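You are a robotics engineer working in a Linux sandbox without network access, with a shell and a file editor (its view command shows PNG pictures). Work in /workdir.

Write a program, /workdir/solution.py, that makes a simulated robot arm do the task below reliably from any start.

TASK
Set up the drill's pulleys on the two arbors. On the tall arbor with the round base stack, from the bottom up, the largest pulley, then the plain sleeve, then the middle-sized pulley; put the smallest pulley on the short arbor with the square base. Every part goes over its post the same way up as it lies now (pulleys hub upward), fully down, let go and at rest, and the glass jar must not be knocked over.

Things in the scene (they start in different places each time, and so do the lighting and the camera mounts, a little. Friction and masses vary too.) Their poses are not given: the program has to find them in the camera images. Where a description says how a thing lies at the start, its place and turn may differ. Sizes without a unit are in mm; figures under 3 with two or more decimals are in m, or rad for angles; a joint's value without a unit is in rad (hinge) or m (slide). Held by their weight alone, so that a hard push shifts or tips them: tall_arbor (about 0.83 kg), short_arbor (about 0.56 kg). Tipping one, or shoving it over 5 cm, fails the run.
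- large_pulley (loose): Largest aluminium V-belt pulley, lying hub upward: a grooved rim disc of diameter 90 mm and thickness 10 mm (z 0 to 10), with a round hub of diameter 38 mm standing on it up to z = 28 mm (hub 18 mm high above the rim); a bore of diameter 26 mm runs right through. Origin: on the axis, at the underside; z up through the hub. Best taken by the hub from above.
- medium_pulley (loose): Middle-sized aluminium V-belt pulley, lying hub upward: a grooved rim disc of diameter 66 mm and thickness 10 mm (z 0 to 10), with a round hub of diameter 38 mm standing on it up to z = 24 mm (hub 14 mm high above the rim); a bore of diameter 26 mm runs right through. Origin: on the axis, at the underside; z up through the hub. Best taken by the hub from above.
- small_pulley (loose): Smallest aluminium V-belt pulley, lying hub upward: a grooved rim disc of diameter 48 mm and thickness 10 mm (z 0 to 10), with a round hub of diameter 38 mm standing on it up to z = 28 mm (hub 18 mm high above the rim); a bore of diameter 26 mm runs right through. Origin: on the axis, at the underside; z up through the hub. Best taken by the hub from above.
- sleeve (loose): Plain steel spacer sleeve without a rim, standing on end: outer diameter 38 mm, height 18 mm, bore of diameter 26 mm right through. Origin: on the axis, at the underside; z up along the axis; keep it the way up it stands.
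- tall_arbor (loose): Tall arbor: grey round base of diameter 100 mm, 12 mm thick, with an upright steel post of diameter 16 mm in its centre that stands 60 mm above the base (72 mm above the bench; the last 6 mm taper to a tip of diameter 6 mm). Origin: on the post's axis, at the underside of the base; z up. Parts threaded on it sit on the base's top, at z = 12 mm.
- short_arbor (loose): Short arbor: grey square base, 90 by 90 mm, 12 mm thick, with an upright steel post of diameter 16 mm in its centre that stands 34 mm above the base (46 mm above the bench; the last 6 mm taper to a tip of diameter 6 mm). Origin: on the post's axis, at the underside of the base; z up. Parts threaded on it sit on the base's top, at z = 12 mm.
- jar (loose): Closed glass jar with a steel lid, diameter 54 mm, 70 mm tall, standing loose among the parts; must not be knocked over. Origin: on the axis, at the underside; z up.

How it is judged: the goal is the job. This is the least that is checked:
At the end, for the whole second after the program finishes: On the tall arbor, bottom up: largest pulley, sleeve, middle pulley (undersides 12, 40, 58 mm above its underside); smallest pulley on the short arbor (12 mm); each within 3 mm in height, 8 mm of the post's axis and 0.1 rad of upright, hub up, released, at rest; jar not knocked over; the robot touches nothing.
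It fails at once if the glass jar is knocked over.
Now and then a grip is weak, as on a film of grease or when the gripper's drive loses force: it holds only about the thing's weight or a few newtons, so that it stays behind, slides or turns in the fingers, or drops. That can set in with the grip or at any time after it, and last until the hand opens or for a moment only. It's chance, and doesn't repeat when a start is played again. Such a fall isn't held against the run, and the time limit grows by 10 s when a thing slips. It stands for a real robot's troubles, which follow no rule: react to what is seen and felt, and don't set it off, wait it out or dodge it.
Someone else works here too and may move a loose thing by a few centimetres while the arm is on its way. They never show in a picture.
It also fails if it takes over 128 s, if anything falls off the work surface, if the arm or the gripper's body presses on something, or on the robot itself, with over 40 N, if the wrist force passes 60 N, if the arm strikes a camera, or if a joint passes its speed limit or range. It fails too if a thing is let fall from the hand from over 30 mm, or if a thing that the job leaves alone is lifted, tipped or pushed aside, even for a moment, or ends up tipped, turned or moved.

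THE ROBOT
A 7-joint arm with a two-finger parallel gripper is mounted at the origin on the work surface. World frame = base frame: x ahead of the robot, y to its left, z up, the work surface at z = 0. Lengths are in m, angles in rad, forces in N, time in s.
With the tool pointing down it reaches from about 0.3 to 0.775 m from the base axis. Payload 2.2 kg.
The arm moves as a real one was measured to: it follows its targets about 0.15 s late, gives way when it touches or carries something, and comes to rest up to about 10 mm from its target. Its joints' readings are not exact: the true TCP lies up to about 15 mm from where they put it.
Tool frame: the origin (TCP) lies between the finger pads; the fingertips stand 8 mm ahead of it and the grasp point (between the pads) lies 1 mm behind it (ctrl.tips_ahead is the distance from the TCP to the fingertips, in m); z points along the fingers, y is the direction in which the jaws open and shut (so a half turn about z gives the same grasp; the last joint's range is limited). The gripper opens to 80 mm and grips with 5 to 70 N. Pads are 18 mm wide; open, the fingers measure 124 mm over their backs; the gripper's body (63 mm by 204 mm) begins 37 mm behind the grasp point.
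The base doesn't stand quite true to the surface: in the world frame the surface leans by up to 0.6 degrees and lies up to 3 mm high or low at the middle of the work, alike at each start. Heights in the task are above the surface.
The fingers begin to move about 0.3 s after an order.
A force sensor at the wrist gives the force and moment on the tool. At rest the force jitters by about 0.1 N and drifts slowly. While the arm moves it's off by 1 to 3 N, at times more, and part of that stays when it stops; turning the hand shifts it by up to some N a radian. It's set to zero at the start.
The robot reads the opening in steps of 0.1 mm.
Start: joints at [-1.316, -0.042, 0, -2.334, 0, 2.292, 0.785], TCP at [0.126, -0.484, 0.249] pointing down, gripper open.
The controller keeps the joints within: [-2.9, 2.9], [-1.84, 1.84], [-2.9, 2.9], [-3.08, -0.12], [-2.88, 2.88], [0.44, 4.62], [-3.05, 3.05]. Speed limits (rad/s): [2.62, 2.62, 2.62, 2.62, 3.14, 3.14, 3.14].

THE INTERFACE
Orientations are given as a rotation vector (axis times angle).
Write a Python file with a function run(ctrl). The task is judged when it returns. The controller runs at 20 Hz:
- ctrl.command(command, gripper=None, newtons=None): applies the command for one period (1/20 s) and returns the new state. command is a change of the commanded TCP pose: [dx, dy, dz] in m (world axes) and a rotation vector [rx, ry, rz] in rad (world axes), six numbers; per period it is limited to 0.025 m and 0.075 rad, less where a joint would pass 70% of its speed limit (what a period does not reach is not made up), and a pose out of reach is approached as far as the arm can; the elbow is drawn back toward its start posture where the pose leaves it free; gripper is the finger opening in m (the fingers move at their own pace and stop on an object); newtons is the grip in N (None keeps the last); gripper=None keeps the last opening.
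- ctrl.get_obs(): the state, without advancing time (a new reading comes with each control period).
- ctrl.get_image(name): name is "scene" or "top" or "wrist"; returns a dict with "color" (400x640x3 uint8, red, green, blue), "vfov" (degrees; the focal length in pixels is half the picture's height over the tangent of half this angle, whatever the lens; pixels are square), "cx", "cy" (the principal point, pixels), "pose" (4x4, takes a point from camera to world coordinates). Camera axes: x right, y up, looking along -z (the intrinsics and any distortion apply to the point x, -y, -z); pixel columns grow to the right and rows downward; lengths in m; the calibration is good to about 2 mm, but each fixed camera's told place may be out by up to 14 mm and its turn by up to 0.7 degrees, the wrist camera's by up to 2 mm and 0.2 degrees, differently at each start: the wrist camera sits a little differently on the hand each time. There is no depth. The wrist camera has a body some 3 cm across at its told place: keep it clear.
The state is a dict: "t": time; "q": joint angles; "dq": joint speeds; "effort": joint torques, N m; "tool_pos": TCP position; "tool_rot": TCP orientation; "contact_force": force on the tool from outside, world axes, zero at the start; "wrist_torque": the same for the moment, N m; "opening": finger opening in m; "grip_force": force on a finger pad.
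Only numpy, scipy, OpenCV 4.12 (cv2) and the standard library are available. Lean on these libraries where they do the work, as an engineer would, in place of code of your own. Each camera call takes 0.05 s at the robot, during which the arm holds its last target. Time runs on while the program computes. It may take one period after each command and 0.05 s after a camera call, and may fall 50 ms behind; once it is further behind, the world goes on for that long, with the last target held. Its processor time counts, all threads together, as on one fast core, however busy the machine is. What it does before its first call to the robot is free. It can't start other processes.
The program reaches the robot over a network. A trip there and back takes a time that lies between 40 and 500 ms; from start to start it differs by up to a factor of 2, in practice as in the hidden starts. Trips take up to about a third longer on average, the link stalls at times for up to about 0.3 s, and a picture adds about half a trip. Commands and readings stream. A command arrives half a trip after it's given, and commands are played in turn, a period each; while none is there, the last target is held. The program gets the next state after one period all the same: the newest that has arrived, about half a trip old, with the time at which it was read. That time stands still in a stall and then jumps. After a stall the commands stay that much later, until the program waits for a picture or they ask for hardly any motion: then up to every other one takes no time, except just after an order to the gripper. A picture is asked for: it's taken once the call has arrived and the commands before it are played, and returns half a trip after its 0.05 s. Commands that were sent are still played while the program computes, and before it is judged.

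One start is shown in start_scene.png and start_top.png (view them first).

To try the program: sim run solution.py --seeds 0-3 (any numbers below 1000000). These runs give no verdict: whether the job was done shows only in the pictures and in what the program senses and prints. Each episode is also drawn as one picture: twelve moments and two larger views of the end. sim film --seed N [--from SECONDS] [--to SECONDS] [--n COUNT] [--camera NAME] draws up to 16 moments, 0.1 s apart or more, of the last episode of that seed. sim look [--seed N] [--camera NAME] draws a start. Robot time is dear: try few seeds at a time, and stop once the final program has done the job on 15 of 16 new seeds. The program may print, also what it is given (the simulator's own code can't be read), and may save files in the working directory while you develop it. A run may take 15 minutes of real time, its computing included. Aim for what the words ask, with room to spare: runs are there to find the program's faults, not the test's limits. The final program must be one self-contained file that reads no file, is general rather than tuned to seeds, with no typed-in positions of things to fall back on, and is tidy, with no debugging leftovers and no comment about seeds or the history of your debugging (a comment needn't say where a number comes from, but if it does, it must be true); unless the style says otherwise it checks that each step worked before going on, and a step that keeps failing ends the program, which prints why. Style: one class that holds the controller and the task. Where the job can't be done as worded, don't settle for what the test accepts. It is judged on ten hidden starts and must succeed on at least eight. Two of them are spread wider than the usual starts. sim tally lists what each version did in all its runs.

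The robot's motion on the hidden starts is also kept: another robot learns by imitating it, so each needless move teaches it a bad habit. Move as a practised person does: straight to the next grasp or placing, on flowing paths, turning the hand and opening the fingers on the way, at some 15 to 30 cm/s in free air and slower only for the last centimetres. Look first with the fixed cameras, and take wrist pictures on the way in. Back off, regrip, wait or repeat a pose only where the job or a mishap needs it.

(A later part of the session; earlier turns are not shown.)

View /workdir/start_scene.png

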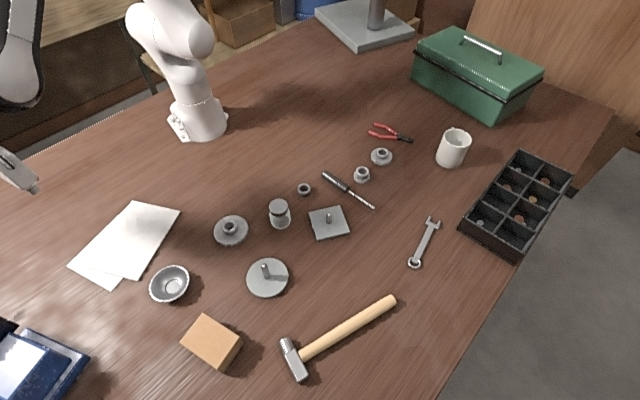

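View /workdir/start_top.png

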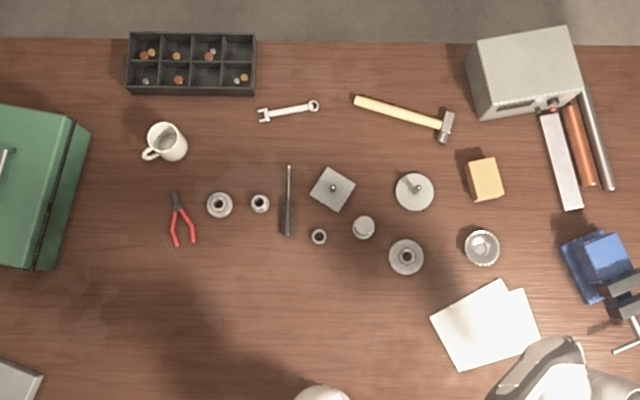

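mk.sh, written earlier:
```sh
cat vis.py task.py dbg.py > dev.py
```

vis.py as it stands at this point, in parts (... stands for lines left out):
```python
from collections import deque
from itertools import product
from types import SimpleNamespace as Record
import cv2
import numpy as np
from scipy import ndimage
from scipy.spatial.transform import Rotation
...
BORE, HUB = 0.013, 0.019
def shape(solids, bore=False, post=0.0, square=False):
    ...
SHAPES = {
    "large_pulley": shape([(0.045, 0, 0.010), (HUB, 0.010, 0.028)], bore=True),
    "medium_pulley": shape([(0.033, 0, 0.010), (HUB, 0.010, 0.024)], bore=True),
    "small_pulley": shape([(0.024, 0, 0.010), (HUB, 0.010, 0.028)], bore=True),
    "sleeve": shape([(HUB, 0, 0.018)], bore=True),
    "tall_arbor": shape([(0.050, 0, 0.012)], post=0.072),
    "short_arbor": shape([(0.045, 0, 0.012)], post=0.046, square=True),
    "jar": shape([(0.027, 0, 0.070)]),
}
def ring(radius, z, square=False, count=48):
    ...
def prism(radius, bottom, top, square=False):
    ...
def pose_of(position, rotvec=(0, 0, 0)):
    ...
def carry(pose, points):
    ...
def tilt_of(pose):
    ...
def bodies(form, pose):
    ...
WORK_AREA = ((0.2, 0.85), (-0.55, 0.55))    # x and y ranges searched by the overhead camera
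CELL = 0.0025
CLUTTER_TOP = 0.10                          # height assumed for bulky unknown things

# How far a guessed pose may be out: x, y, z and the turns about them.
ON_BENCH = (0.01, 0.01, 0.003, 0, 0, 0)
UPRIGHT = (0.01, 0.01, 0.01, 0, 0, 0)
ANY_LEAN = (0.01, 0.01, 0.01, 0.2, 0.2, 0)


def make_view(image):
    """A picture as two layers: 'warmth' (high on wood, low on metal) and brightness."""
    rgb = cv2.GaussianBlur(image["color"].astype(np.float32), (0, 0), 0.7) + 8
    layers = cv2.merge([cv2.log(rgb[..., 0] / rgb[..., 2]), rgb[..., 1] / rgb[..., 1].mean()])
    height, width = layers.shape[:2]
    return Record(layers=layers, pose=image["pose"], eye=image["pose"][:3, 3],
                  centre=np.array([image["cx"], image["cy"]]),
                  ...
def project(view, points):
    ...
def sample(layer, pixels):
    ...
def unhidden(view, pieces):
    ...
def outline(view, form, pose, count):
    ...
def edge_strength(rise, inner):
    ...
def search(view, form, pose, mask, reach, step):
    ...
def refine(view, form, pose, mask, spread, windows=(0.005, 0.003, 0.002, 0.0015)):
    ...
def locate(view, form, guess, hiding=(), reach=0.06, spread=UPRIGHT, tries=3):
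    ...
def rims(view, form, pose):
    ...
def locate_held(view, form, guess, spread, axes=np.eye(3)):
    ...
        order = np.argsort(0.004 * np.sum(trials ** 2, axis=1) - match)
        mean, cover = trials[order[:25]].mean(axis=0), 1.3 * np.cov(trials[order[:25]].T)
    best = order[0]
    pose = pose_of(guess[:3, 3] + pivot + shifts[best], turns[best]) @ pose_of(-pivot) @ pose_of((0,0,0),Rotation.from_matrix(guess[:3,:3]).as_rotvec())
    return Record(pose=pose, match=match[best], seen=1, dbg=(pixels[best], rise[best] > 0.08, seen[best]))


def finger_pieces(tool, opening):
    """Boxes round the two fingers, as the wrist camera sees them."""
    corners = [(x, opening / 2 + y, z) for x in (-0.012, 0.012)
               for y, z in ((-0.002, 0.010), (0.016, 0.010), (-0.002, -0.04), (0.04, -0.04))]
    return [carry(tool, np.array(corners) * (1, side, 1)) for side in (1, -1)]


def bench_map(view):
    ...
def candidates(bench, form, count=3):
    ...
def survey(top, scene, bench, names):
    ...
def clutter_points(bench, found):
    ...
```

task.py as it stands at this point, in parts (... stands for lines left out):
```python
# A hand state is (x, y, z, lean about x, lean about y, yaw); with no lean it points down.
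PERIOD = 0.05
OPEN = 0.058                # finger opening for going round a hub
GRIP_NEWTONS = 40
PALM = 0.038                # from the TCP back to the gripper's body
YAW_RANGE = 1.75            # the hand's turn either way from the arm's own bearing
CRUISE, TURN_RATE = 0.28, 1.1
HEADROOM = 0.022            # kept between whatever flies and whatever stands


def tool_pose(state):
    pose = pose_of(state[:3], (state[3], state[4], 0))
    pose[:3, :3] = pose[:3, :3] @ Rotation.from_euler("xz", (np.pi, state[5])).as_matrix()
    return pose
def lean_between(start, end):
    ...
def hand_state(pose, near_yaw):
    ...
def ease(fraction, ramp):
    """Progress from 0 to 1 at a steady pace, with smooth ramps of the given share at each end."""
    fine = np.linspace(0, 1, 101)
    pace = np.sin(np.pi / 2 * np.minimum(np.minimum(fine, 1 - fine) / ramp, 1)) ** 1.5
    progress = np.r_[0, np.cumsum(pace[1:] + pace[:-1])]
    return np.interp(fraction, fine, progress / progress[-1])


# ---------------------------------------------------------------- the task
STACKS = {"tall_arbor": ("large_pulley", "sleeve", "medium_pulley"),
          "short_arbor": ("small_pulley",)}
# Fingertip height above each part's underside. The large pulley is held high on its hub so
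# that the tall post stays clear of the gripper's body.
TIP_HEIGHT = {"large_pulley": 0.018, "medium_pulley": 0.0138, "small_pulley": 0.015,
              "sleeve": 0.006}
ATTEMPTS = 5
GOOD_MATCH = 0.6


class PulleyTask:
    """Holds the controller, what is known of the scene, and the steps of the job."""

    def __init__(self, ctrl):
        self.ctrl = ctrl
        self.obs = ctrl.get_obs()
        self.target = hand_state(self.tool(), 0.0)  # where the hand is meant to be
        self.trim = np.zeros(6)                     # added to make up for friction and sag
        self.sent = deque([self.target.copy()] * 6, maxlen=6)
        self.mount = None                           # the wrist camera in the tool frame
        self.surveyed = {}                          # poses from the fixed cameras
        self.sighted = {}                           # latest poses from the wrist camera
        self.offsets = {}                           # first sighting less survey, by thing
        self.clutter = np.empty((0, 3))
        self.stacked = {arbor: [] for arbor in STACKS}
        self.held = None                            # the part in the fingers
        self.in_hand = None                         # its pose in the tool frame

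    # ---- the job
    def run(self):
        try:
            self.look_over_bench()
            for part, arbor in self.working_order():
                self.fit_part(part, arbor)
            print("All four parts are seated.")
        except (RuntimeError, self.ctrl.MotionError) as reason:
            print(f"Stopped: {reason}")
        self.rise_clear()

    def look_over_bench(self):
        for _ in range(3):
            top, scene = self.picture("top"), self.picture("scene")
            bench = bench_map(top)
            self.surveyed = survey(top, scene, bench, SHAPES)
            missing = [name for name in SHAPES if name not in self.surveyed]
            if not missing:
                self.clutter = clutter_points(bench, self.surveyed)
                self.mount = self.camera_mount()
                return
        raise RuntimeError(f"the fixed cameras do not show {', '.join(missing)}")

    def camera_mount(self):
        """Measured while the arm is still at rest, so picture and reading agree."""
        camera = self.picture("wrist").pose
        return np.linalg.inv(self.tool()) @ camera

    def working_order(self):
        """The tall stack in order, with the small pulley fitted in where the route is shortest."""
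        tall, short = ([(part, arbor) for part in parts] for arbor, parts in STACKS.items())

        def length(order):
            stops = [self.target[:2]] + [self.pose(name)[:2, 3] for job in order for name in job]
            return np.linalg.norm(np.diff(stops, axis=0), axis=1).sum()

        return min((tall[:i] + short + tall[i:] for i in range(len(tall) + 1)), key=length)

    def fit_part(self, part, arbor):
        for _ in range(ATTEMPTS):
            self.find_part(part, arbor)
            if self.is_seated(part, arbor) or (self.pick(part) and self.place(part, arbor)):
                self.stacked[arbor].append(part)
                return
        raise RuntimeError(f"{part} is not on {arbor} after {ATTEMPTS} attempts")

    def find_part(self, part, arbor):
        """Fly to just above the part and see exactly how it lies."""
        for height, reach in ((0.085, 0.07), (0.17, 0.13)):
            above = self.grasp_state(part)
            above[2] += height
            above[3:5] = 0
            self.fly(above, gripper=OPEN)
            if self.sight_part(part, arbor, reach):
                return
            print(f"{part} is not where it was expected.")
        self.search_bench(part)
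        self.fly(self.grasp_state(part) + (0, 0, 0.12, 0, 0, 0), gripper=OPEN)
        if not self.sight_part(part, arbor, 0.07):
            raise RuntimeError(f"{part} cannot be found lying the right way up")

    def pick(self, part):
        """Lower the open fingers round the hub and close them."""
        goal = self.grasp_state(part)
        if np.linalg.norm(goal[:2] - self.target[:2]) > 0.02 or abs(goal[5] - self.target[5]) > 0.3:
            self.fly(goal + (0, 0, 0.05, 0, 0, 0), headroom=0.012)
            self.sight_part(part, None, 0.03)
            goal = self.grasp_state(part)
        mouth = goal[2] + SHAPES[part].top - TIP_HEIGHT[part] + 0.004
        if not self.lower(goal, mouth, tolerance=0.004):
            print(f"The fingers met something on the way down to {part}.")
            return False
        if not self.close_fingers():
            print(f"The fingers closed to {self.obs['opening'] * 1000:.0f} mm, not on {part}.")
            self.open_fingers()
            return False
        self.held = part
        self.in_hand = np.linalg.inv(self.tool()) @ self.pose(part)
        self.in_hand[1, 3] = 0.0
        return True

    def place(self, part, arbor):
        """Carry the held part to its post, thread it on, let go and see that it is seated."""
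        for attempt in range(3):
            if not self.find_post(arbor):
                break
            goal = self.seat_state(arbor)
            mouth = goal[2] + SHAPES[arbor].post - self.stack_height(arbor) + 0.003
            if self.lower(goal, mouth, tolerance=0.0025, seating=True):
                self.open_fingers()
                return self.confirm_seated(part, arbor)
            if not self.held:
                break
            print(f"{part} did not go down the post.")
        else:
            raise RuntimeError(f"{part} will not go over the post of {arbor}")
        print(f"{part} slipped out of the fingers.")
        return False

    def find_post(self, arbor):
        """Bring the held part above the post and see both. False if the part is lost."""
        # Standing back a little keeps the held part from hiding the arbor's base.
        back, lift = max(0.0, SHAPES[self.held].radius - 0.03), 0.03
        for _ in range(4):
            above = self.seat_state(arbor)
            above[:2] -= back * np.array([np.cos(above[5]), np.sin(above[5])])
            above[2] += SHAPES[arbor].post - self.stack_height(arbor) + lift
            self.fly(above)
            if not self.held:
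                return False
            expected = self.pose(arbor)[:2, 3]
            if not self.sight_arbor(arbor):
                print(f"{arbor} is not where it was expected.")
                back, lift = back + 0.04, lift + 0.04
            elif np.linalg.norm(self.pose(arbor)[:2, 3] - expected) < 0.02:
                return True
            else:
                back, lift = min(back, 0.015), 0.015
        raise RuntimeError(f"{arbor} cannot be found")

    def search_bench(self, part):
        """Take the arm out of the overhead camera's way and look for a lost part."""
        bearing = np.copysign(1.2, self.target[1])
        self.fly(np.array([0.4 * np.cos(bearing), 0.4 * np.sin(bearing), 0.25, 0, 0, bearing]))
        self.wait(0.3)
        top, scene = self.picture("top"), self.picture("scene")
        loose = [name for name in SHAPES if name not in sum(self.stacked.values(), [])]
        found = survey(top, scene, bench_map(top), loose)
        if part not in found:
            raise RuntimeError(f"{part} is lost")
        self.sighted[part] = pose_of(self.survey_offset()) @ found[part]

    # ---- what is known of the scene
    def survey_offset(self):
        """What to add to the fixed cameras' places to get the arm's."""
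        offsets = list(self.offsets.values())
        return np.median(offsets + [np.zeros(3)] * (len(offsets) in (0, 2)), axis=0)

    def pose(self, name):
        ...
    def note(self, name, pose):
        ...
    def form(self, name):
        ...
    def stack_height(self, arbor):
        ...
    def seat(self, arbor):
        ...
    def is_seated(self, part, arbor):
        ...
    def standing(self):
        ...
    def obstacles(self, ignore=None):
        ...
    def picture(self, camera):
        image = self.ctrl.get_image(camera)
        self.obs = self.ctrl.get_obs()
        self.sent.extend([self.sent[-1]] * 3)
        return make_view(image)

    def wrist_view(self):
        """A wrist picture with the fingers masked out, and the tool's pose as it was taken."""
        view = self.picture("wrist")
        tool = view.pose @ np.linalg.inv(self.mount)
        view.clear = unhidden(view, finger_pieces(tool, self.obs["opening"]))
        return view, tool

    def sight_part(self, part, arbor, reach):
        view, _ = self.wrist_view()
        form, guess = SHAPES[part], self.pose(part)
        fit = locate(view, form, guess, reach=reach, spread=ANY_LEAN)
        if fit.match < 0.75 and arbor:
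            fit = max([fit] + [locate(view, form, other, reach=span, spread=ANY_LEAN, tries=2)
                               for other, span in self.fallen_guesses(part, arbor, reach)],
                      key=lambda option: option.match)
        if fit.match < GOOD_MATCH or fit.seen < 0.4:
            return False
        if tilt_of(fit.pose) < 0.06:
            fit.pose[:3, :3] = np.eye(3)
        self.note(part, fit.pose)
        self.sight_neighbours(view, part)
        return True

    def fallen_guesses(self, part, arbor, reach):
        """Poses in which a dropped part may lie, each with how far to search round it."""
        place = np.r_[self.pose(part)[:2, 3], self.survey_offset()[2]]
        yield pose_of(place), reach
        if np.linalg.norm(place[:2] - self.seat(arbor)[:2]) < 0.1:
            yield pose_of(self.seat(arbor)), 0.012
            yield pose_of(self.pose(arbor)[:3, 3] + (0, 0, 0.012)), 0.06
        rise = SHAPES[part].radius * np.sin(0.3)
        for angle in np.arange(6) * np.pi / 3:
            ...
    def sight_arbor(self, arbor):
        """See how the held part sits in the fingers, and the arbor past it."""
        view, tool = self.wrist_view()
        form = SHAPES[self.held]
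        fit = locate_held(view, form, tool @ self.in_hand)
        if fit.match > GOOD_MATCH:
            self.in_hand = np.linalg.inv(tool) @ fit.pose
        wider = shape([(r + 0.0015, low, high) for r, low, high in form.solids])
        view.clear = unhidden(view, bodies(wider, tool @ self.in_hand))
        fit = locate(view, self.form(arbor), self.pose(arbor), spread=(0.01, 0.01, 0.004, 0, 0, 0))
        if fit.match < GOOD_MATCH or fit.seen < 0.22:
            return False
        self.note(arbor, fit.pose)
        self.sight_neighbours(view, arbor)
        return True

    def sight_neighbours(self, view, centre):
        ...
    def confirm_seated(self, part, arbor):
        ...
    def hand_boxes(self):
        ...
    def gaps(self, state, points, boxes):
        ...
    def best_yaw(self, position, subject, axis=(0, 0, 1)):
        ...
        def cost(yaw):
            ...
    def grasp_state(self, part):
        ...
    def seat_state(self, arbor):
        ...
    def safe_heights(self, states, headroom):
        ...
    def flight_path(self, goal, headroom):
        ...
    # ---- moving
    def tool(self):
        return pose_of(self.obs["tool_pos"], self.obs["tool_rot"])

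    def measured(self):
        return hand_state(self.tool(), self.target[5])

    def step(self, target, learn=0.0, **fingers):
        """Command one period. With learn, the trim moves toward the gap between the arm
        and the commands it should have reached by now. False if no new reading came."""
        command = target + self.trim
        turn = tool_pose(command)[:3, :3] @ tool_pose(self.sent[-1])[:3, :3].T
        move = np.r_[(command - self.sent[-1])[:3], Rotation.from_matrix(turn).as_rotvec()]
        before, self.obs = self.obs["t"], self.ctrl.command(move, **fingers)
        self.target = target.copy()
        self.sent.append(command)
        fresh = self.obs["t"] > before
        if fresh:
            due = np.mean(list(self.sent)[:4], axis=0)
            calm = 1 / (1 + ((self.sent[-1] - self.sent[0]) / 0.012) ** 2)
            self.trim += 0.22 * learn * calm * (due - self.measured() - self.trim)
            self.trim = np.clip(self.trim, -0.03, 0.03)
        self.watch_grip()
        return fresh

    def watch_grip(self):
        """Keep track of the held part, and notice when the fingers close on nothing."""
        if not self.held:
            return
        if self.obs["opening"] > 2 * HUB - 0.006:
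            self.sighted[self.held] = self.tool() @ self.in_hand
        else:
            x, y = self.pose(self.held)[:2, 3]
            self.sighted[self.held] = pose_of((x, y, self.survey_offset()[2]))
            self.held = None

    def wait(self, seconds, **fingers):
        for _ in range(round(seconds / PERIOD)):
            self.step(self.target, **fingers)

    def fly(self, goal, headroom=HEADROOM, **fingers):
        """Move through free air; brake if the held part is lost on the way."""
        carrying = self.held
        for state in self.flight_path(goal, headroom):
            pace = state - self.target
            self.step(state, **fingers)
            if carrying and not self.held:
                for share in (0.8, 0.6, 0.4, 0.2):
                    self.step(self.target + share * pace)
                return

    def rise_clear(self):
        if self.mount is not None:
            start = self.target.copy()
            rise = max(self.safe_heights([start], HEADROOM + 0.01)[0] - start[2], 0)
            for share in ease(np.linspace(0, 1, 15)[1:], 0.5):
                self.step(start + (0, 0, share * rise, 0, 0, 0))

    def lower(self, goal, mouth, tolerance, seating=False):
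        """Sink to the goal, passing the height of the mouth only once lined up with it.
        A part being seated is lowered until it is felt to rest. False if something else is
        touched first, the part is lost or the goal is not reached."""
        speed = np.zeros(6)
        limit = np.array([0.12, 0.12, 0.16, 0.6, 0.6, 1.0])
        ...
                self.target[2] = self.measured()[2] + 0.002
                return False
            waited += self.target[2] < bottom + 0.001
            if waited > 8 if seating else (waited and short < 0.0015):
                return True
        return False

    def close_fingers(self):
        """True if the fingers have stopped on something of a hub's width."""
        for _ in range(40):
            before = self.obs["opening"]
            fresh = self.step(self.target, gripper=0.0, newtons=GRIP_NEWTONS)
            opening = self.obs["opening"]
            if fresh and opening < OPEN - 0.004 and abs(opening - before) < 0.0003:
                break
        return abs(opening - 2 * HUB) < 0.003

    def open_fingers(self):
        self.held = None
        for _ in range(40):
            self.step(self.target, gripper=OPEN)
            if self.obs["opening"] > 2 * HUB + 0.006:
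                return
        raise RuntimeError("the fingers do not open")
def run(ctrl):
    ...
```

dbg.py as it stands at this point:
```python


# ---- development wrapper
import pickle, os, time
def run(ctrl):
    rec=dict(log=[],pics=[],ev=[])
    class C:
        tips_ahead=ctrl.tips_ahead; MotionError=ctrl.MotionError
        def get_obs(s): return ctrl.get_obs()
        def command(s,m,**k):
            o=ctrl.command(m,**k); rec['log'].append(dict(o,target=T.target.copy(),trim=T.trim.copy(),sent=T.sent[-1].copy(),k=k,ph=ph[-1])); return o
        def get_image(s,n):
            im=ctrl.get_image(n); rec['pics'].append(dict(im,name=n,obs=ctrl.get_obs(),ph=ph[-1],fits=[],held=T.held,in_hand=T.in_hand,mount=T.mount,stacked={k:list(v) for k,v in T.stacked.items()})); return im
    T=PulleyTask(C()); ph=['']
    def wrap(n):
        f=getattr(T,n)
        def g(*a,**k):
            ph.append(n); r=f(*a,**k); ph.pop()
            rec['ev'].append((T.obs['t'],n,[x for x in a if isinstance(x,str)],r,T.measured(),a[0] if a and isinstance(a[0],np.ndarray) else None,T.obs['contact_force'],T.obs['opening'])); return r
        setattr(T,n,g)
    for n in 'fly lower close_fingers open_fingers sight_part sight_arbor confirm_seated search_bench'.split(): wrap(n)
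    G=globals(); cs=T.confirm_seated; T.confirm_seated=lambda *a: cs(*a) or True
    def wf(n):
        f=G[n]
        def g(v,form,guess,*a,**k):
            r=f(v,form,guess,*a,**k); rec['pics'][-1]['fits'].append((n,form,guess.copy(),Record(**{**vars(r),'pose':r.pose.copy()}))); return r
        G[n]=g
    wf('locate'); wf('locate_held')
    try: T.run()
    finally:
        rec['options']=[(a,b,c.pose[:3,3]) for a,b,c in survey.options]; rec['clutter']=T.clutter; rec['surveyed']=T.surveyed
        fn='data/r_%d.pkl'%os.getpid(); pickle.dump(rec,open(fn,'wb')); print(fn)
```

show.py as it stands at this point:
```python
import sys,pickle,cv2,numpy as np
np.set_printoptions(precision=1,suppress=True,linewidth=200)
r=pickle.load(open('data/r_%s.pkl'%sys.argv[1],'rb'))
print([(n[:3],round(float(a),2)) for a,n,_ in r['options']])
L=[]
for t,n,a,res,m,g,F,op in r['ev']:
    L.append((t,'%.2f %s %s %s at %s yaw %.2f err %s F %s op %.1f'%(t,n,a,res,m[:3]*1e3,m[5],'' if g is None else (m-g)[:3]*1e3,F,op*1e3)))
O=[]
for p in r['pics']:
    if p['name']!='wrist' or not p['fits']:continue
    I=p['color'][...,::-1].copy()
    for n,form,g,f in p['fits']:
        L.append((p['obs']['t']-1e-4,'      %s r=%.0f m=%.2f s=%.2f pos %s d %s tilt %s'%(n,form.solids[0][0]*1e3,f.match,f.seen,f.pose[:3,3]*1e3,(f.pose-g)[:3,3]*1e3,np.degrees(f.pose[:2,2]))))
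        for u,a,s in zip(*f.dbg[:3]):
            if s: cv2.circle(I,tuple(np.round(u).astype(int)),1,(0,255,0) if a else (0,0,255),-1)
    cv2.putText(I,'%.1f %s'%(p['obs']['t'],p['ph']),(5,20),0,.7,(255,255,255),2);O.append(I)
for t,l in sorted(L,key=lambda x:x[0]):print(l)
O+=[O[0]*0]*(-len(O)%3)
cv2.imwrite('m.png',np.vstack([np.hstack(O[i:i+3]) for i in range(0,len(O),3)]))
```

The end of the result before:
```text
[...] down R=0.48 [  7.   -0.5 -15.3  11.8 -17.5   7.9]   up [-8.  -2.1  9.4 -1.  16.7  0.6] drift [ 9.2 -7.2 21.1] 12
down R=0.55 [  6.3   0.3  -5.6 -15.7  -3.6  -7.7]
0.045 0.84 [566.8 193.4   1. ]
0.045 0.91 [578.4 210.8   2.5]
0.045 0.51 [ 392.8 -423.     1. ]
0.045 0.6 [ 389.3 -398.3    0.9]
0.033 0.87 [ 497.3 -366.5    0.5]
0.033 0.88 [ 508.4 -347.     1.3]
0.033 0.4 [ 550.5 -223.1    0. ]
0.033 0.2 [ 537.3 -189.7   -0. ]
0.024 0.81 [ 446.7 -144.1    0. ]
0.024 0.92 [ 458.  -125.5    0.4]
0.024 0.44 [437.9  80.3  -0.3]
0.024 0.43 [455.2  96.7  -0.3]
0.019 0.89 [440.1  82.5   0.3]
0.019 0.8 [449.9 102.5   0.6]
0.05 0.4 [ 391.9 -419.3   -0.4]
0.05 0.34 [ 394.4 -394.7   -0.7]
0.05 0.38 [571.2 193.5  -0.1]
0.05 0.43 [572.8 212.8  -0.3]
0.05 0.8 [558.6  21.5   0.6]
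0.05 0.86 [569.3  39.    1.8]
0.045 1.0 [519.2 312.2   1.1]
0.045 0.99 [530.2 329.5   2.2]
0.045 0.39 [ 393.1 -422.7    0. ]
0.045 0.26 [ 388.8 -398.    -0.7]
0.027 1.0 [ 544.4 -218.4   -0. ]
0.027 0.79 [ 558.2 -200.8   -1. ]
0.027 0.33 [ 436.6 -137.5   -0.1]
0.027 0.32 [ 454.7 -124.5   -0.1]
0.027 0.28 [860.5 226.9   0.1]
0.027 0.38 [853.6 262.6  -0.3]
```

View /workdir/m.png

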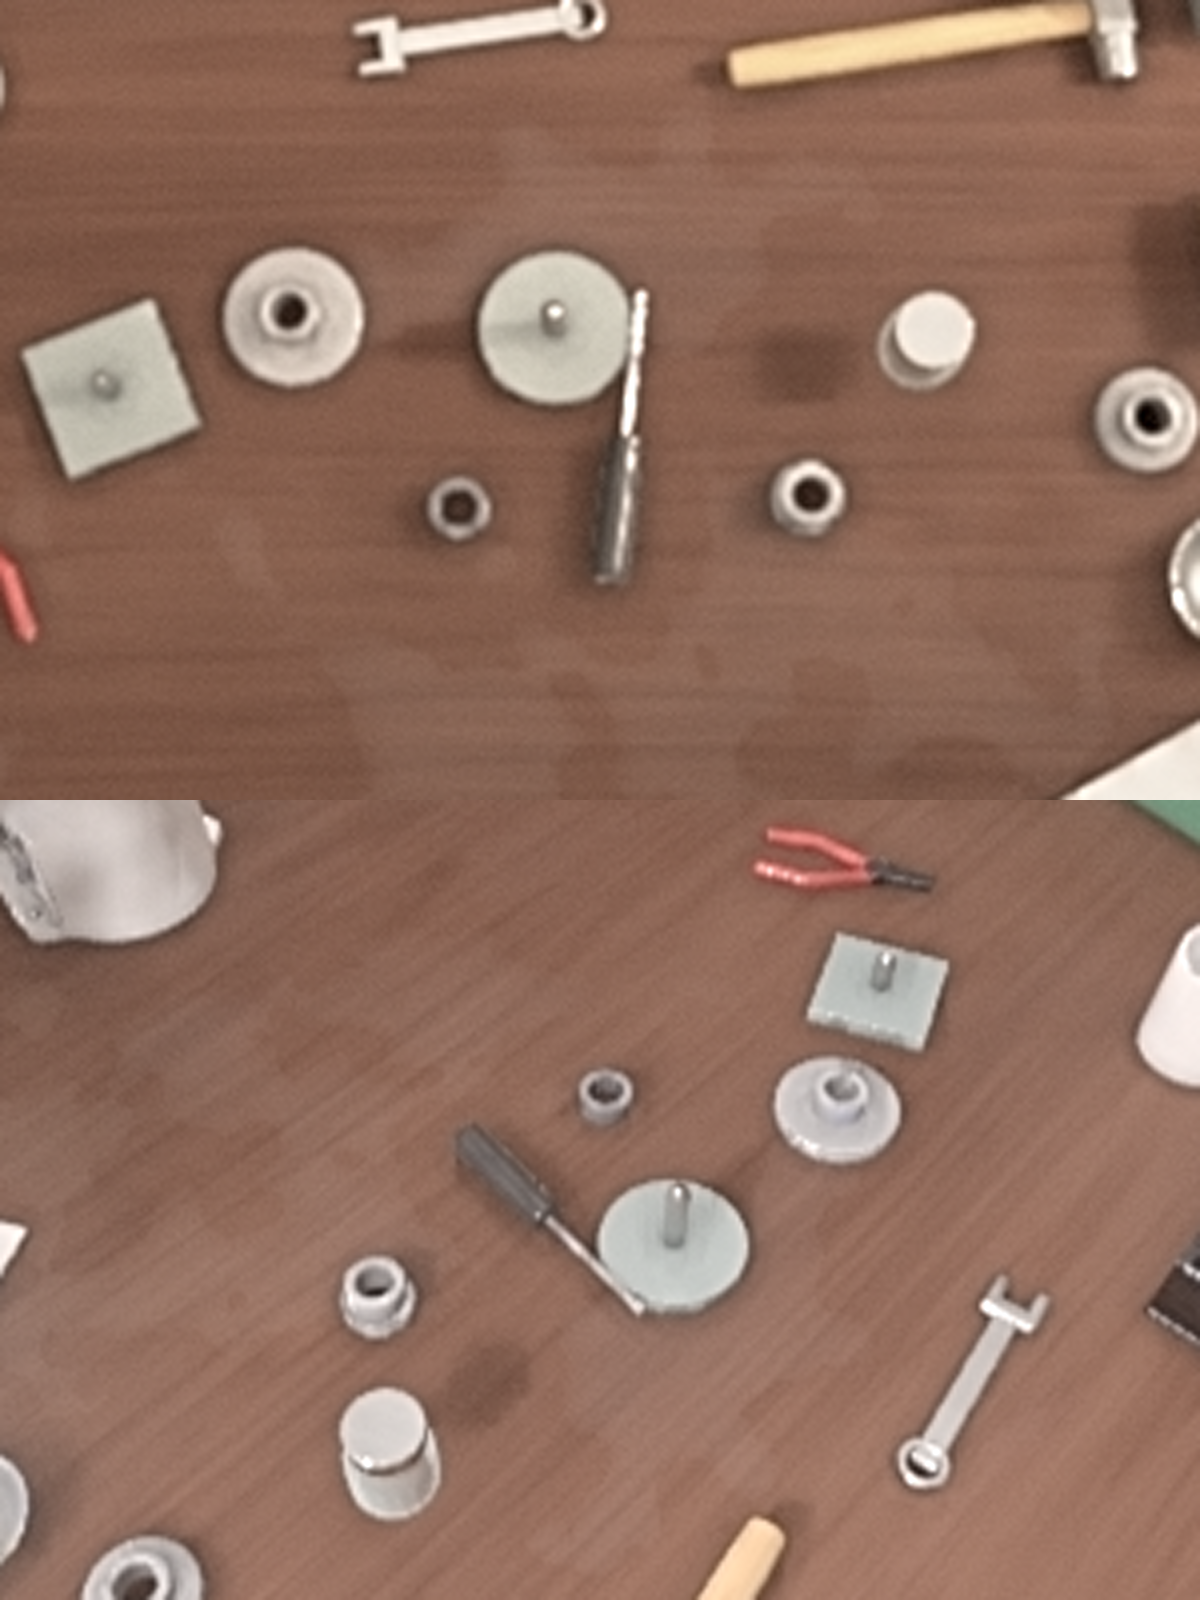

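```bash
cd /workdir; python3 - <<'E'
s=open('vis.py').read()
a=s.index('def rims'); b=s.index('def finger_pieces')
s=s[:a]+'''def rim_points(view, form, pose):
    """The points of a part's circular edges that the view shows, in the part's own frame."""
    eye = carry(np.linalg.inv(pose), view.eye)
    radius, bottom, top = form.solids[0]
    foot = ring(radius, bottom)
    groups = [(ring(BORE, form.top), view.clear), (ring(HUB, form.top), view.clear),
              (foot[foot[:, :2] @ eye[:2] > radius ** 2], view.clear)]
    if top < form.top:
        groups.append((ring(radius, top), unhidden(view, bodies(form, pose)[-1:])))
    return np.vstack([points[sample(mask, project(view, carry(pose, points))[None])[0] > 0]
                      for points, mask in groups if len(points)])


def fit_rims(view, form, guess, spread, axes=np.eye(3)):
    """Fit a part by all its circular edges at once, which also works with grey metal behind
    it. spread is the guess's likely error along and about the given axes. The search is a
    cross-entropy one, as single edge points are too easily taken for their neighbours."""
    points = rim_points(view, form, guess)
    if len(points) < 20:
        return Record(pose=guess, match=0.0, seen=0.0)
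    along = (project(view, carry(guess, points + 0.01 * np.cross((0, 0, 1), points)))
             - project(view, carry(guess, points)))
    normals = along[:, ::-1] * (1, -1) / np.linalg.norm(along, axis=1, keepdims=True)
    pivot = carry(guess, np.array([0, 0, form.top - 0.005]))
    arms = carry(guess, points) - pivot
    layers = cv2.merge([view.layers[..., 0], np.log(view.layers[..., 1])])
    scale = view.focal / np.linalg.norm(pivot - view.eye)
    random = np.random.default_rng(0)
    mean, covariance = np.zeros(6), np.eye(6)
    for blur in (0.001, 0.001, 0.0006, 0.0006, 0.00035, 0.00035, 0.00035):
        gap = normals * max(1.2, blur * scale)
        trials = random.multivariate_normal(mean, covariance, 400)
        shifts, turns = (half @ axes.T for half in np.hsplit(trials * spread, 2))
        turned = arms @ Rotation.from_rotvec(turns).as_matrix().transpose(0, 2, 1)
        pixels = project(view, pivot + shifts[:, None] + turned)
        seen = sample(view.clear, pixels + gap) & sample(view.clear, pixels - gap)
        rise = np.abs(sample(layers, pixels + gap) - sample(layers, pixels - gap)).sum(axis=2)
        match = (seen * rise / (rise + 0.12)).mean(axis=1)
        elite = np.argsort(0.004 * np.sum(trials ** 2, axis=1) - match)[:25]
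        mean, covariance = trials[elite].mean(axis=0), 1.3 * np.cov(trials[elite].T)
    best = elite[0]
    pose = pose_of(pivot + shifts[best], turns[best]) @ pose_of(-pivot) @ guess
    return Record(pose=pose, match=match[best], seen=seen[best].mean(),
                  dbg=(pixels[best], rise[best] > 0.08, seen[best]))


'''+s[b:]
open('vis.py','w').write(s)

s=open('task.py').read()
def rep(a,b,c=1):
    global s
    assert a in s,a
    s=s.replace(a,b)
def method(name,new):
    global s
    a=s.index('    def %s('%name); import re
    m=re.search(r'\n\n(    def |    # ----|\ndef )',s[a:]); s=s[:a]+new.strip('\n')+s[a+m.start():]
rep('''HEADROOM = 0.022 ''','''# What joint friction holds back while the hand sinks (the reverse while it rises): reach
# from the base, height and outward lean.
DRAG_REACH, DRAG_HEIGHT, DRAG_LEAN = 0.0073, 0.002, 0.018
HEADROOM = 0.022 ''')
rep('''        self.trim = np.zeros(6)                     # added to make up for friction and sag
''','''        self.sinking = 0.0                          # its recent course: 1 down, -1 up
        self.trim = np.zeros(6)                     # the rest of its error, learnt from readings
''')
rep("GOOD_MATCH = 0.6","GOOD_OUTLINE, GOOD_RIMS = 0.6, 0.4      # the least match for each kind of fit")
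rep("GOOD_MATCH","GOOD_OUTLINE")
method('pick','''
    def pick(self, part):
        """Lower the open fingers round the hub and close them."""
        goal = self.grasp_state(part)
        if np.linalg.norm(goal[:2] - self.target[:2]) > 0.045 or abs(goal[5] - self.target[5]) > 0.4:
            self.fly(goal + (0, 0, 0.06, 0, 0, 0), headroom=0.012)
            self.sight_part(part, None, 0.03)
            goal = self.grasp_state(part)
        mouth = goal[2] + SHAPES[part].top - TIP_HEIGHT[part] + 0.004
        if not self.lower(goal, mouth, tolerance=0.005):
            print(f"The fingers met something on the way down to {part}.")
            return False
        if not self.close_fingers():
            print(f"The fingers closed to {self.obs['opening'] * 1000:.0f} mm, not on {part}.")
            self.open_fingers()
            return False
        self.held, self.grasp = part, self.measured()
        self.in_hand = np.linalg.inv(self.tool()) @ self.pose(part)
        self.in_hand[1, 3] = 0.0
        return True
''')
rep('''        self.in_hand = None                         # its pose in the tool frame
''','''        self.in_hand = None                         # its pose in the tool frame
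        self.grasp = None                           # the hand's state as it took it
''')
method('place','''
    def place(self, part, arbor):
        """Carry the held part to its post, thread it on, let go and see that it is seated."""
        for _ in range(3):
            if not self.find_post(arbor):
                return False
            goal = self.seat_state(arbor)
            free_post = SHAPES[arbor].post - self.stack_height(arbor)
            if self.lower(goal, goal[2] + free_post + 0.003, tolerance=0.0035,
                          leeway=min(0.012, free_post - 0.008)):
                self.open_fingers()
                return self.sight_on_post(self.wrist_view()[0], part, arbor)
            if not self.held:
                return False
            print(f"{part} did not go down the post.")
        raise RuntimeError(f"{part} will not go over the post of {arbor}")
''')
method('find_post','''
    def find_post(self, arbor):
        """Bring the held part above the post and see both. False if the part is lost."""
        back, lift = 0.0, 0.03
        for _ in range(4):
            above = self.seat_state(arbor)
            above[:2] -= back * np.array([np.cos(above[5]), np.sin(above[5])])
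            above[2] += SHAPES[arbor].post - self.stack_height(arbor) + lift
            self.fly(above)
            if not self.held:
                return False
            if not self.sight_arbor(arbor):
                print(f"{arbor} is hidden or has been moved.")
                back, lift = back + 0.045, lift + 0.03
            elif np.linalg.norm(self.seat_state(arbor)[:2] - self.target[:2]) < 0.035:
                return True
            else:
                back, lift = 0.0, 0.03
        raise RuntimeError(f"{arbor} cannot be found")
''')
method('survey_offset','''
    def survey_offset(self):
        """What to add to the fixed cameras' places to get the arm's. A median, as any one
        thing may have been moved in between."""
        return np.median([np.zeros(3), *self.offsets.values()], axis=0)
''')
method('sight_part','''
    def sight_part(self, part, arbor, reach):
        """See how a loose part lies. Given its arbor, it may also have fallen or be on it."""
        view, _ = self.wrist_view()
        form = SHAPES[part]
        fits = [locate(view, form, self.pose(part), reach=reach, spread=ANY_LEAN)]
        if arbor and fits[0].match < 0.75:
            fits += [locate(view, form, guess, reach=reach, spread=ANY_LEAN, tries=2)
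                     for guess in self.fallen_guesses(part)]
        fit = max(fits, key=lambda option: option.match * (option.seen > 0.5))
        if arbor and fit.match < 0.75 and self.sight_on_post(view, part, arbor):
            return True
        if fit.match < GOOD_OUTLINE or fit.seen <= 0.5:
            return False
        if tilt_of(fit.pose) < 0.08:
            fit.pose[:3, :3] = np.eye(3)
        self.note(part, fit.pose)
        self.sight_neighbours(view, part)
        return True
''')
method('fallen_guesses','''
    def fallen_guesses(self, part):
        """Poses in which a dropped part may lie: flat on the bench, or propped on something."""
        place = np.r_[self.pose(part)[:2, 3], self.survey_offset()[2]]
        propped = place + (0, 0, SHAPES[part].radius * np.sin(0.3))
        return [pose_of(place)] + [pose_of(propped, 0.3 * axis) for axis in ring(1, 0, count=6)]
''')
rep('''        fit = locate_held(view, form, tool @ self.in_hand)
        if fit.match > GOOD_OUTLINE:
''','''        fit = fit_rims(view, form, tool @ self.in_hand, IN_FINGERS, tool[:3, :3])
        if fit.match > GOOD_RIMS:
''')
method('confirm_seated','''
    def sight_on_post(self, view, part, arbor):
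        """True if the view shows the part on its seat."""
        seat = self.seat(arbor)
        aside = self.pose(part)[:2, 3] - seat[:2]
        guess = pose_of(seat + np.r_[aside * (np.linalg.norm(aside) < 0.005), 0])
        view.clear = unhidden(view, bodies(SHAPES[arbor], self.pose(arbor))[-1:])
        fit = fit_rims(view, SHAPES[part], guess, ON_POST)
        if fit.match < GOOD_RIMS:
            return False
        self.sighted[part] = fit.pose
        return self.is_seated(part, arbor)
''')
method('step','''
    def step(self, target, learn=0.0, **fingers):
        """Command one period. With learn, the trim moves toward the gap between the arm
        and where it should have got to by now. False if no new reading came."""
        travel = (target - self.target)[:3] * (0.5, 0.5, 1)
        distance = np.linalg.norm(travel)
        self.sinking += (-travel[2] / max(distance, 1e-9) - self.sinking) * min(1, distance / 0.003)
        x, y = target[:2] / np.linalg.norm(target[:2])
        drag = np.array([DRAG_REACH * x, DRAG_REACH * y, -DRAG_HEIGHT,
                         DRAG_LEAN * y, -DRAG_LEAN * x, 0])
        self.trim *= 1 if np.any(learn) else np.exp(-distance / 0.05)
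        command = target + self.trim + self.sinking * drag
        turn = tool_pose(command)[:3, :3] @ tool_pose(self.command)[:3, :3].T
        move = np.r_[(command - self.command)[:3], Rotation.from_matrix(turn).as_rotvec()]
        before, self.obs = self.obs["t"], self.ctrl.command(move, **fingers)
        self.target, self.command = target.copy(), command
        self.recent.append(target + self.trim)
        fresh = self.obs["t"] > before
        if fresh:
            due = np.mean(list(self.recent)[:4], axis=0)
            calm = 1 / (1 + ((self.recent[-1] - self.recent[0]) / CALM) ** 2)
            self.trim += 0.2 * learn * calm * (due - self.measured() - self.trim)
            self.trim = np.clip(self.trim, -0.03, 0.03)
        self.watch_grip()
        return fresh
''')
rep("HEADROOM = 0.022 ","CALM = np.array([0.008, 0.008, 0.002, 0.03, 0.03, 0.03])   # little enough motion to learn from\nHEADROOM = 0.022 ")
rep("        self.sent = deque([self.target.copy()] * 6, maxlen=6)\n","        self.command = self.target.copy()           # the commanded state\n        self.recent = deque([self.command] * 6, maxlen=6)\n")
rep("self.sent.extend([self.sent[-1]] * 3)","self.recent.extend([self.recent[-1]] * 3)")
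rep('''            x, y = self.pose(self.held)[:2, 3]
''','''            print(f"{self.held} slipped out of the fingers.")
            x, y = self.pose(self.held)[:2, 3]
''')
method('fly','''
    def fly(self, goal, headroom=HEADROOM, **fingers):
        """Move through free air. Brake if the held part is lost on the way, and set it down
        again if the grip fails as it is being lifted."""
        carrying = self.held
        for state in self.flight_path(goal, headroom):
            pace = state - self.target
            self.step(state, **fingers)
            weak = self.held and self.obs["grip_force"] < GRIP_NEWTONS / 2
            weak = weak and np.linalg.norm((self.measured() - self.grasp)[:3]) < 0.005
            if weak or self.held != carrying:
                for share in (0.7, 0.4, 0.15):
                    self.step(self.target + share * pace)
                if weak and self.held:
                    print(f"The grip on {carrying} is weak; taking it afresh.")
                    self.lower(self.grasp, self.grasp[2], tolerance=0.005, leeway=0.02)
                    self.open_fingers()
                return
''')
method('lower','''
    def lower(self, goal, mouth, tolerance, leeway=0.0):
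        """Sink to the goal, passing the height of the mouth only once lined up with it.
        A held part goes on until it is felt to rest, which may be up to leeway early.
        False if something else is touched, the part is lost or the goal is not reached."""
        carrying = self.held
        speed = np.zeros(6)
        limit = np.array([0.14, 0.14, 0.18, 0.6, 0.6, 1.0])
        bottom = goal[2] - (0.014 if carrying else 0.0)
        learn = np.array([1, 1, 0 if carrying else 1, 0.5, 0.5, 0.5])
        forces = deque([self.obs["contact_force"][2]], maxlen=12)
        lined_up = False
        for _ in range(120):
            error, planned = goal - self.measured(), goal - self.target
            aside = np.linalg.norm(error[:2]) + 0.03 * np.linalg.norm(error[3:])
            lined_up |= aside < tolerance and self.target[2] < mouth + 0.012
            floor = bottom if lined_up else mouth + 4 * np.linalg.norm(planned[:2])
            wanted = np.clip(7 * planned, -limit, limit)
            wanted[2] = -min(limit[2], max(0.09, 4 * (self.target[2] - mouth)),
                             0.03 + 3.5 * max(-planned[2] - 0.002, 0),
                             max(self.target[2] - floor, 0) / (2 * PERIOD))
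            speed = np.clip(wanted, speed - limit / 4, speed + limit / 4)
            speed[2] = max(speed[2], wanted[2])
            while not self.step(self.target + speed * PERIOD, learn):
                speed *= 0.6
            if self.held != carrying:
                return False
            force, short = self.obs["contact_force"][2], self.measured()[2] - goal[2]
            push = force - np.median(forces)
            if push < 2:
                forces.append(force)
            if push > (3.5 if short < 0.004 else 7):
                self.target[2] = max(self.target[2], goal[2] + short - 0.001)
                return short < max(leeway, 0.004)
            if short < (-0.005 if carrying else 0.005) and self.target[2] < goal[2] + 0.002:
                self.target[2] = max(self.target[2], goal[2] - 0.005) if carrying else goal[2]
                return True
        return False
''')
method('close_fingers','''
    def close_fingers(self):
        """Close while the arm settles. True if the fingers stop on something of a hub's width."""
        for _ in range(40):
            before = self.obs["opening"]
            fresh = self.step(self.target, 0.7 * (before > OPEN - 0.002), gripper=0.0,
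                              newtons=GRIP_NEWTONS)
            opening = self.obs["opening"]
            if fresh and opening < 2 * HUB + 0.004 and abs(opening - before) < 0.0007:
                break
        return abs(opening - 2 * HUB) < 0.003
''')
open('task.py','w').write(s)
s=open('vis.py').read()
s=s.replace("ANY_LEAN = (0.01, 0.01, 0.01, 0.2, 0.2, 0)\n","ANY_LEAN = (0.01, 0.01, 0.01, 0.2, 0.2, 0)\nON_POST = (0.002, 0.002, 0.001, 0, 0, 0)\nIN_FINGERS = (0.0006, 0.0012, 0.004, 0, 0.08, 0)    # in the tool frame: it may slide and swivel\n")
open('vis.py','w').write(s)
s=open('dbg.py').read()
s=s.replace("; cs=T.confirm_seated; T.confirm_seated=lambda *a: cs(*a) or True","").replace("confirm_seated","sight_on_post").replace("locate_held","fit_rims").replace("T.sent[-1]","T.command")
open('dbg.py','w').write(s)
E
sed -i 's/for u,a,s in zip(\*f.dbg\[:3\]):/for u,a,s in zip(*getattr(f,"dbg",[[]])[:3]):/' show.py
cat > t6.py <<'E'
from vis import *
import pickle,sys
np.set_printoptions(precision=1,suppress=True,linewidth=200)
for k in sys.argv[1:]:
  r=pickle.load(open('data/r_%s.pkl'%k,'rb'))
  for p in r['pics']:
    if p['name']!='wrist' or not p['fits']: continue
    v=make_view(p); tool=p['pose']@np.linalg.inv(p['mount']); v.clear=unhidden(v,finger_pieces(tool,p['obs']['opening']))
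    n,form,g,f0=p['fits'][0]
    if p['ph']=='sight_arbor':
      s=''
      for sh,rot in ((0,0),(.005,0),(.009,0),(0,.25)):
        f=fit_rims(v,form,pose_of((0,0,sh))@g@pose_of((0,0,.02))@pose_of((0,0,0),g[:3,:3].T@tool[:3,1]*rot)@pose_of((0,0,-.02)),IN_FINGERS,tool[:3,:3]); s+=' | %.2f %s %.0f'%(f.match,tool[:3,:3].T@(f.pose-g)[:3,3]*1e3,np.degrees(tilt_of(np.linalg.inv(g)@f.pose)))
      print(k,'held',form.solids[0][0],s)
      arb=p['fits'][1]; seat=arb[3].pose[:3,3]+(0,0,arb[1].solids[-1][2]); post=bodies(arb[1],arb[3].pose)[-1:]
      v.clear=unhidden(v,bodies(form,g)+post); print('     neg %.2f'%fit_rims(v,form,pose_of(seat),ON_POST).match)
    elif p['ph']=='confirm_seated' or (k=='7601' and p['obs']['t']>10):
      v.clear=unhidden(v,post); f=fit_rims(v,form,pose_of(seat),ON_POST); print('     pos %.2f'%f.match,(f.pose[:3,3]-seat)*1e3)
E
python3 t6.py 7601 9264 9265
```

```text
7601 held 0.024  | 0.46 [-1.4  1.9 -1.5] 1 | 0.51 [-1.1  2.2 -2.7] 1 | 0.53 [-0.8  2.4 -3.7] 2 | 0.32 [3.1 1.1 1.7] 10
     neg 0.09
     pos 0.48 [-1.2  0.  -1.8]
     pos 0.49 [ 3.6 -0.2 -1.3]
     pos 0.51 [ 4.6 -1.3 -0.2]
9264 held 0.045  | 0.62 [-1.4  1.3  0.2] 1 | 0.65 [-1.5  1.5 -0.7] 0 | 0.66 [-1.6  1.6 -0.9] 1 | 0.66 [-1.4  1.5  1. ] 1
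     neg 0.82
9264 held 0.045  | 0.66 [-0.  -0.2  1.3] 1 | 0.69 [-0.3 -0.1  0.6] 0 | 0.69 [-0.3 -0.1 -0.1] 0 | 0.67 [-0.1 -0.3  1.7] 2
     neg 0.82
     pos 0.57 [ 1.8  0.1 -1.5]
9264 held 0.024  | 0.52 [-1.3  1.8 -2. ] 0 | 0.58 [-1.3  1.9 -2.5] 1 | 0.61 [-0.8  2.4 -3.8] 1 | 0.52 [-1.9  1.6  0.1] 1
     neg 0.07
     pos 0.54 [-0.9 -0.2 -1.6]
9264 held 0.019  | 0.75 [0.6 1.  3.2] 1 | 0.75 [0.6 0.9 3.6] 0 | 0.53 [ -1.5  -0.1 -10. ] 5 | 0.74 [1.6 1.1 2.3] 0
     neg 0.38
     pos 0.61 [ 2.   0.5 -0.8]
9264 held 0.033  | 0.68 [-0.2  1.3  2.6] 0 | 0.69 [0.4 1.1 2.7] 1 | 0.70 [0.2 1.3 0.9] 1 | 0.67 [0.5 1.1 2.9] 2
     neg 0.24
     pos 0.60 [ 1.1 -0.2 -1.6]
9265 held 0.024  | 0.50 [-2.4  2.4 -1.5] 2 | 0.53 [-1.7  2.4 -2.7] 2 | 0.56 [-1.8  2.4 -2.8] 2 | 0.37 [ 7.6  1.2 -1.7] 21
     neg 0.11
     pos 0.54 [-0.4 -0.1 -1.7]
9265 held 0.045  | 0.60 [-1.5  2.   1.7] 2 | 0.61 [-1.7  2.  -0.2] 0 | 0.57 [-2.   1.9 -1.7] 2 | 0.53 [-1.5  1.6  2.2] 3
     neg 0.80
     pos 0.57 [ 0.1  0.2 -0.4]
9265 held 0.019  | 0.63 [-1.2  1.7 -0.2] 1 | 0.65 [-1.2  1.9 -2. ] 3 | 0.68 [-0.8  2.  -2.2] 2 | 0.43 [ 4.4  1.2 -0.2] 11
     neg 0.44
     pos 0.58 [-1.  -0.6 -0.8]
9265 held 0.033  | 0.59 [0.2 1.8 1.7] 1 | 0.59 [0.2 1.8 1.9] 1 | 0.60 [0.2 1.8 1.7] 1 | 0.57 [0.4 1.8 2.8] 0
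     neg 0.26
     pos 0.54 [1.2 2.3 0. ]
```

```bash
cd /workdir; python3 - <<'E'
s=open('vis.py').read()
s=s.replace('''        match = (seen * rise / (rise + 0.12)).mean(axis=1)
''','''        support = seen * rise / (rise + 0.12)
        match = support.mean(axis=1)
''').replace('''    return Record(pose=pose, match=match[best], seen=seen[best].mean(),
''','''    return Record(pose=pose, match=min(match[best], support[best, on_top].mean()), seen=1,
''').replace('''    if len(points) < 20:
''','''    on_top = points[:, 2] == form.top
    if on_top.sum() < 15:
''')
open('vis.py','w').write(s)
E
python3 t6.py 7601 9264 9265 | cut -c1-50 | paste - - - ; sh mk.sh; sim run dev.py --seeds 5,2
```

```text
7601 held 0.024  | 0.43 [-1.4  1.9 -1.5] 1 | 0.48 	     neg 0.09	     pos 0.48 [-1.2  0.  -1.8]
     pos 0.49 [ 3.6 -0.2 -1.3]	     pos 0.51 [ 4.6 -1.3 -0.2]	9264 held 0.045  | 0.54 [-1.4  1.3  0.2] 1 | 0.59 
     neg 0.00	9264 held 0.045  | 0.66 [-0.  -0.2  1.3] 1 | 0.69 	     neg 0.00
     pos 0.54 [ 1.8  0.1 -1.5]	9264 held 0.024  | 0.48 [-1.3  1.8 -2. ] 0 | 0.55 	     neg 0.07
     pos 0.50 [-0.9 -0.2 -1.6]	9264 held 0.019  | 0.75 [0.6 1.  3.2] 1 | 0.75 [0.	     neg 0.31
     pos 0.61 [ 2.   0.5 -0.8]	9264 held 0.033  | 0.68 [-0.2  1.3  2.6] 0 | 0.69 	     neg 0.00
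     pos 0.60 [ 1.1 -0.2 -1.6]	9265 held 0.024  | 0.50 [-2.4  2.4 -1.5] 2 | 0.53 	     neg 0.11
     pos 0.54 [-0.4 -0.1 -1.7]	9265 held 0.045  | 0.59 [-1.5  2.   1.7] 2 | 0.59 	     neg 0.00
     pos 0.53 [ 0.1  0.2 -0.4]	9265 held 0.019  | 0.61 [-1.2  1.7 -0.2] 1 | 0.65 	     neg 0.36
     pos 0.57 [-1.  -0.6 -0.8]	9265 held 0.033  | 0.59 [0.2 1.8 1.7] 1 | 0.59 [0.	     neg 0.00
     pos 0.49 [1.2 2.3 0. ]		
seed 5: ran (39.27 s, 0.38 s of it while the program computed)
  peaks (forces smoothed over 0.04 s; joint_speed as a share of its limit): {'wrist_N': 15.02, 'joint_speed': 0.43}
  printed:
    The grip on sleeve is weak; taking it afresh.
    All four parts are seated.
    data/r_12440.pkl
seed 2: ran (40.86 s, 0.55 s of it while the program computed)
  peaks (forces smoothed over 0.04 s; joint_speed as a share of its limit): {'wrist_N': 10.23, 'joint_speed': 0.34}; upsets: ['large_pulley was moved 19 mm at 10.6 s']
  printed:
    All four parts are seated.
    data/r_12441.pkl
seed 2 drawn, picture: /workdir/pics/film_11_2.png
seed 5 drawn, picture: /workdir/pics/film_11_5.png
2 run
```

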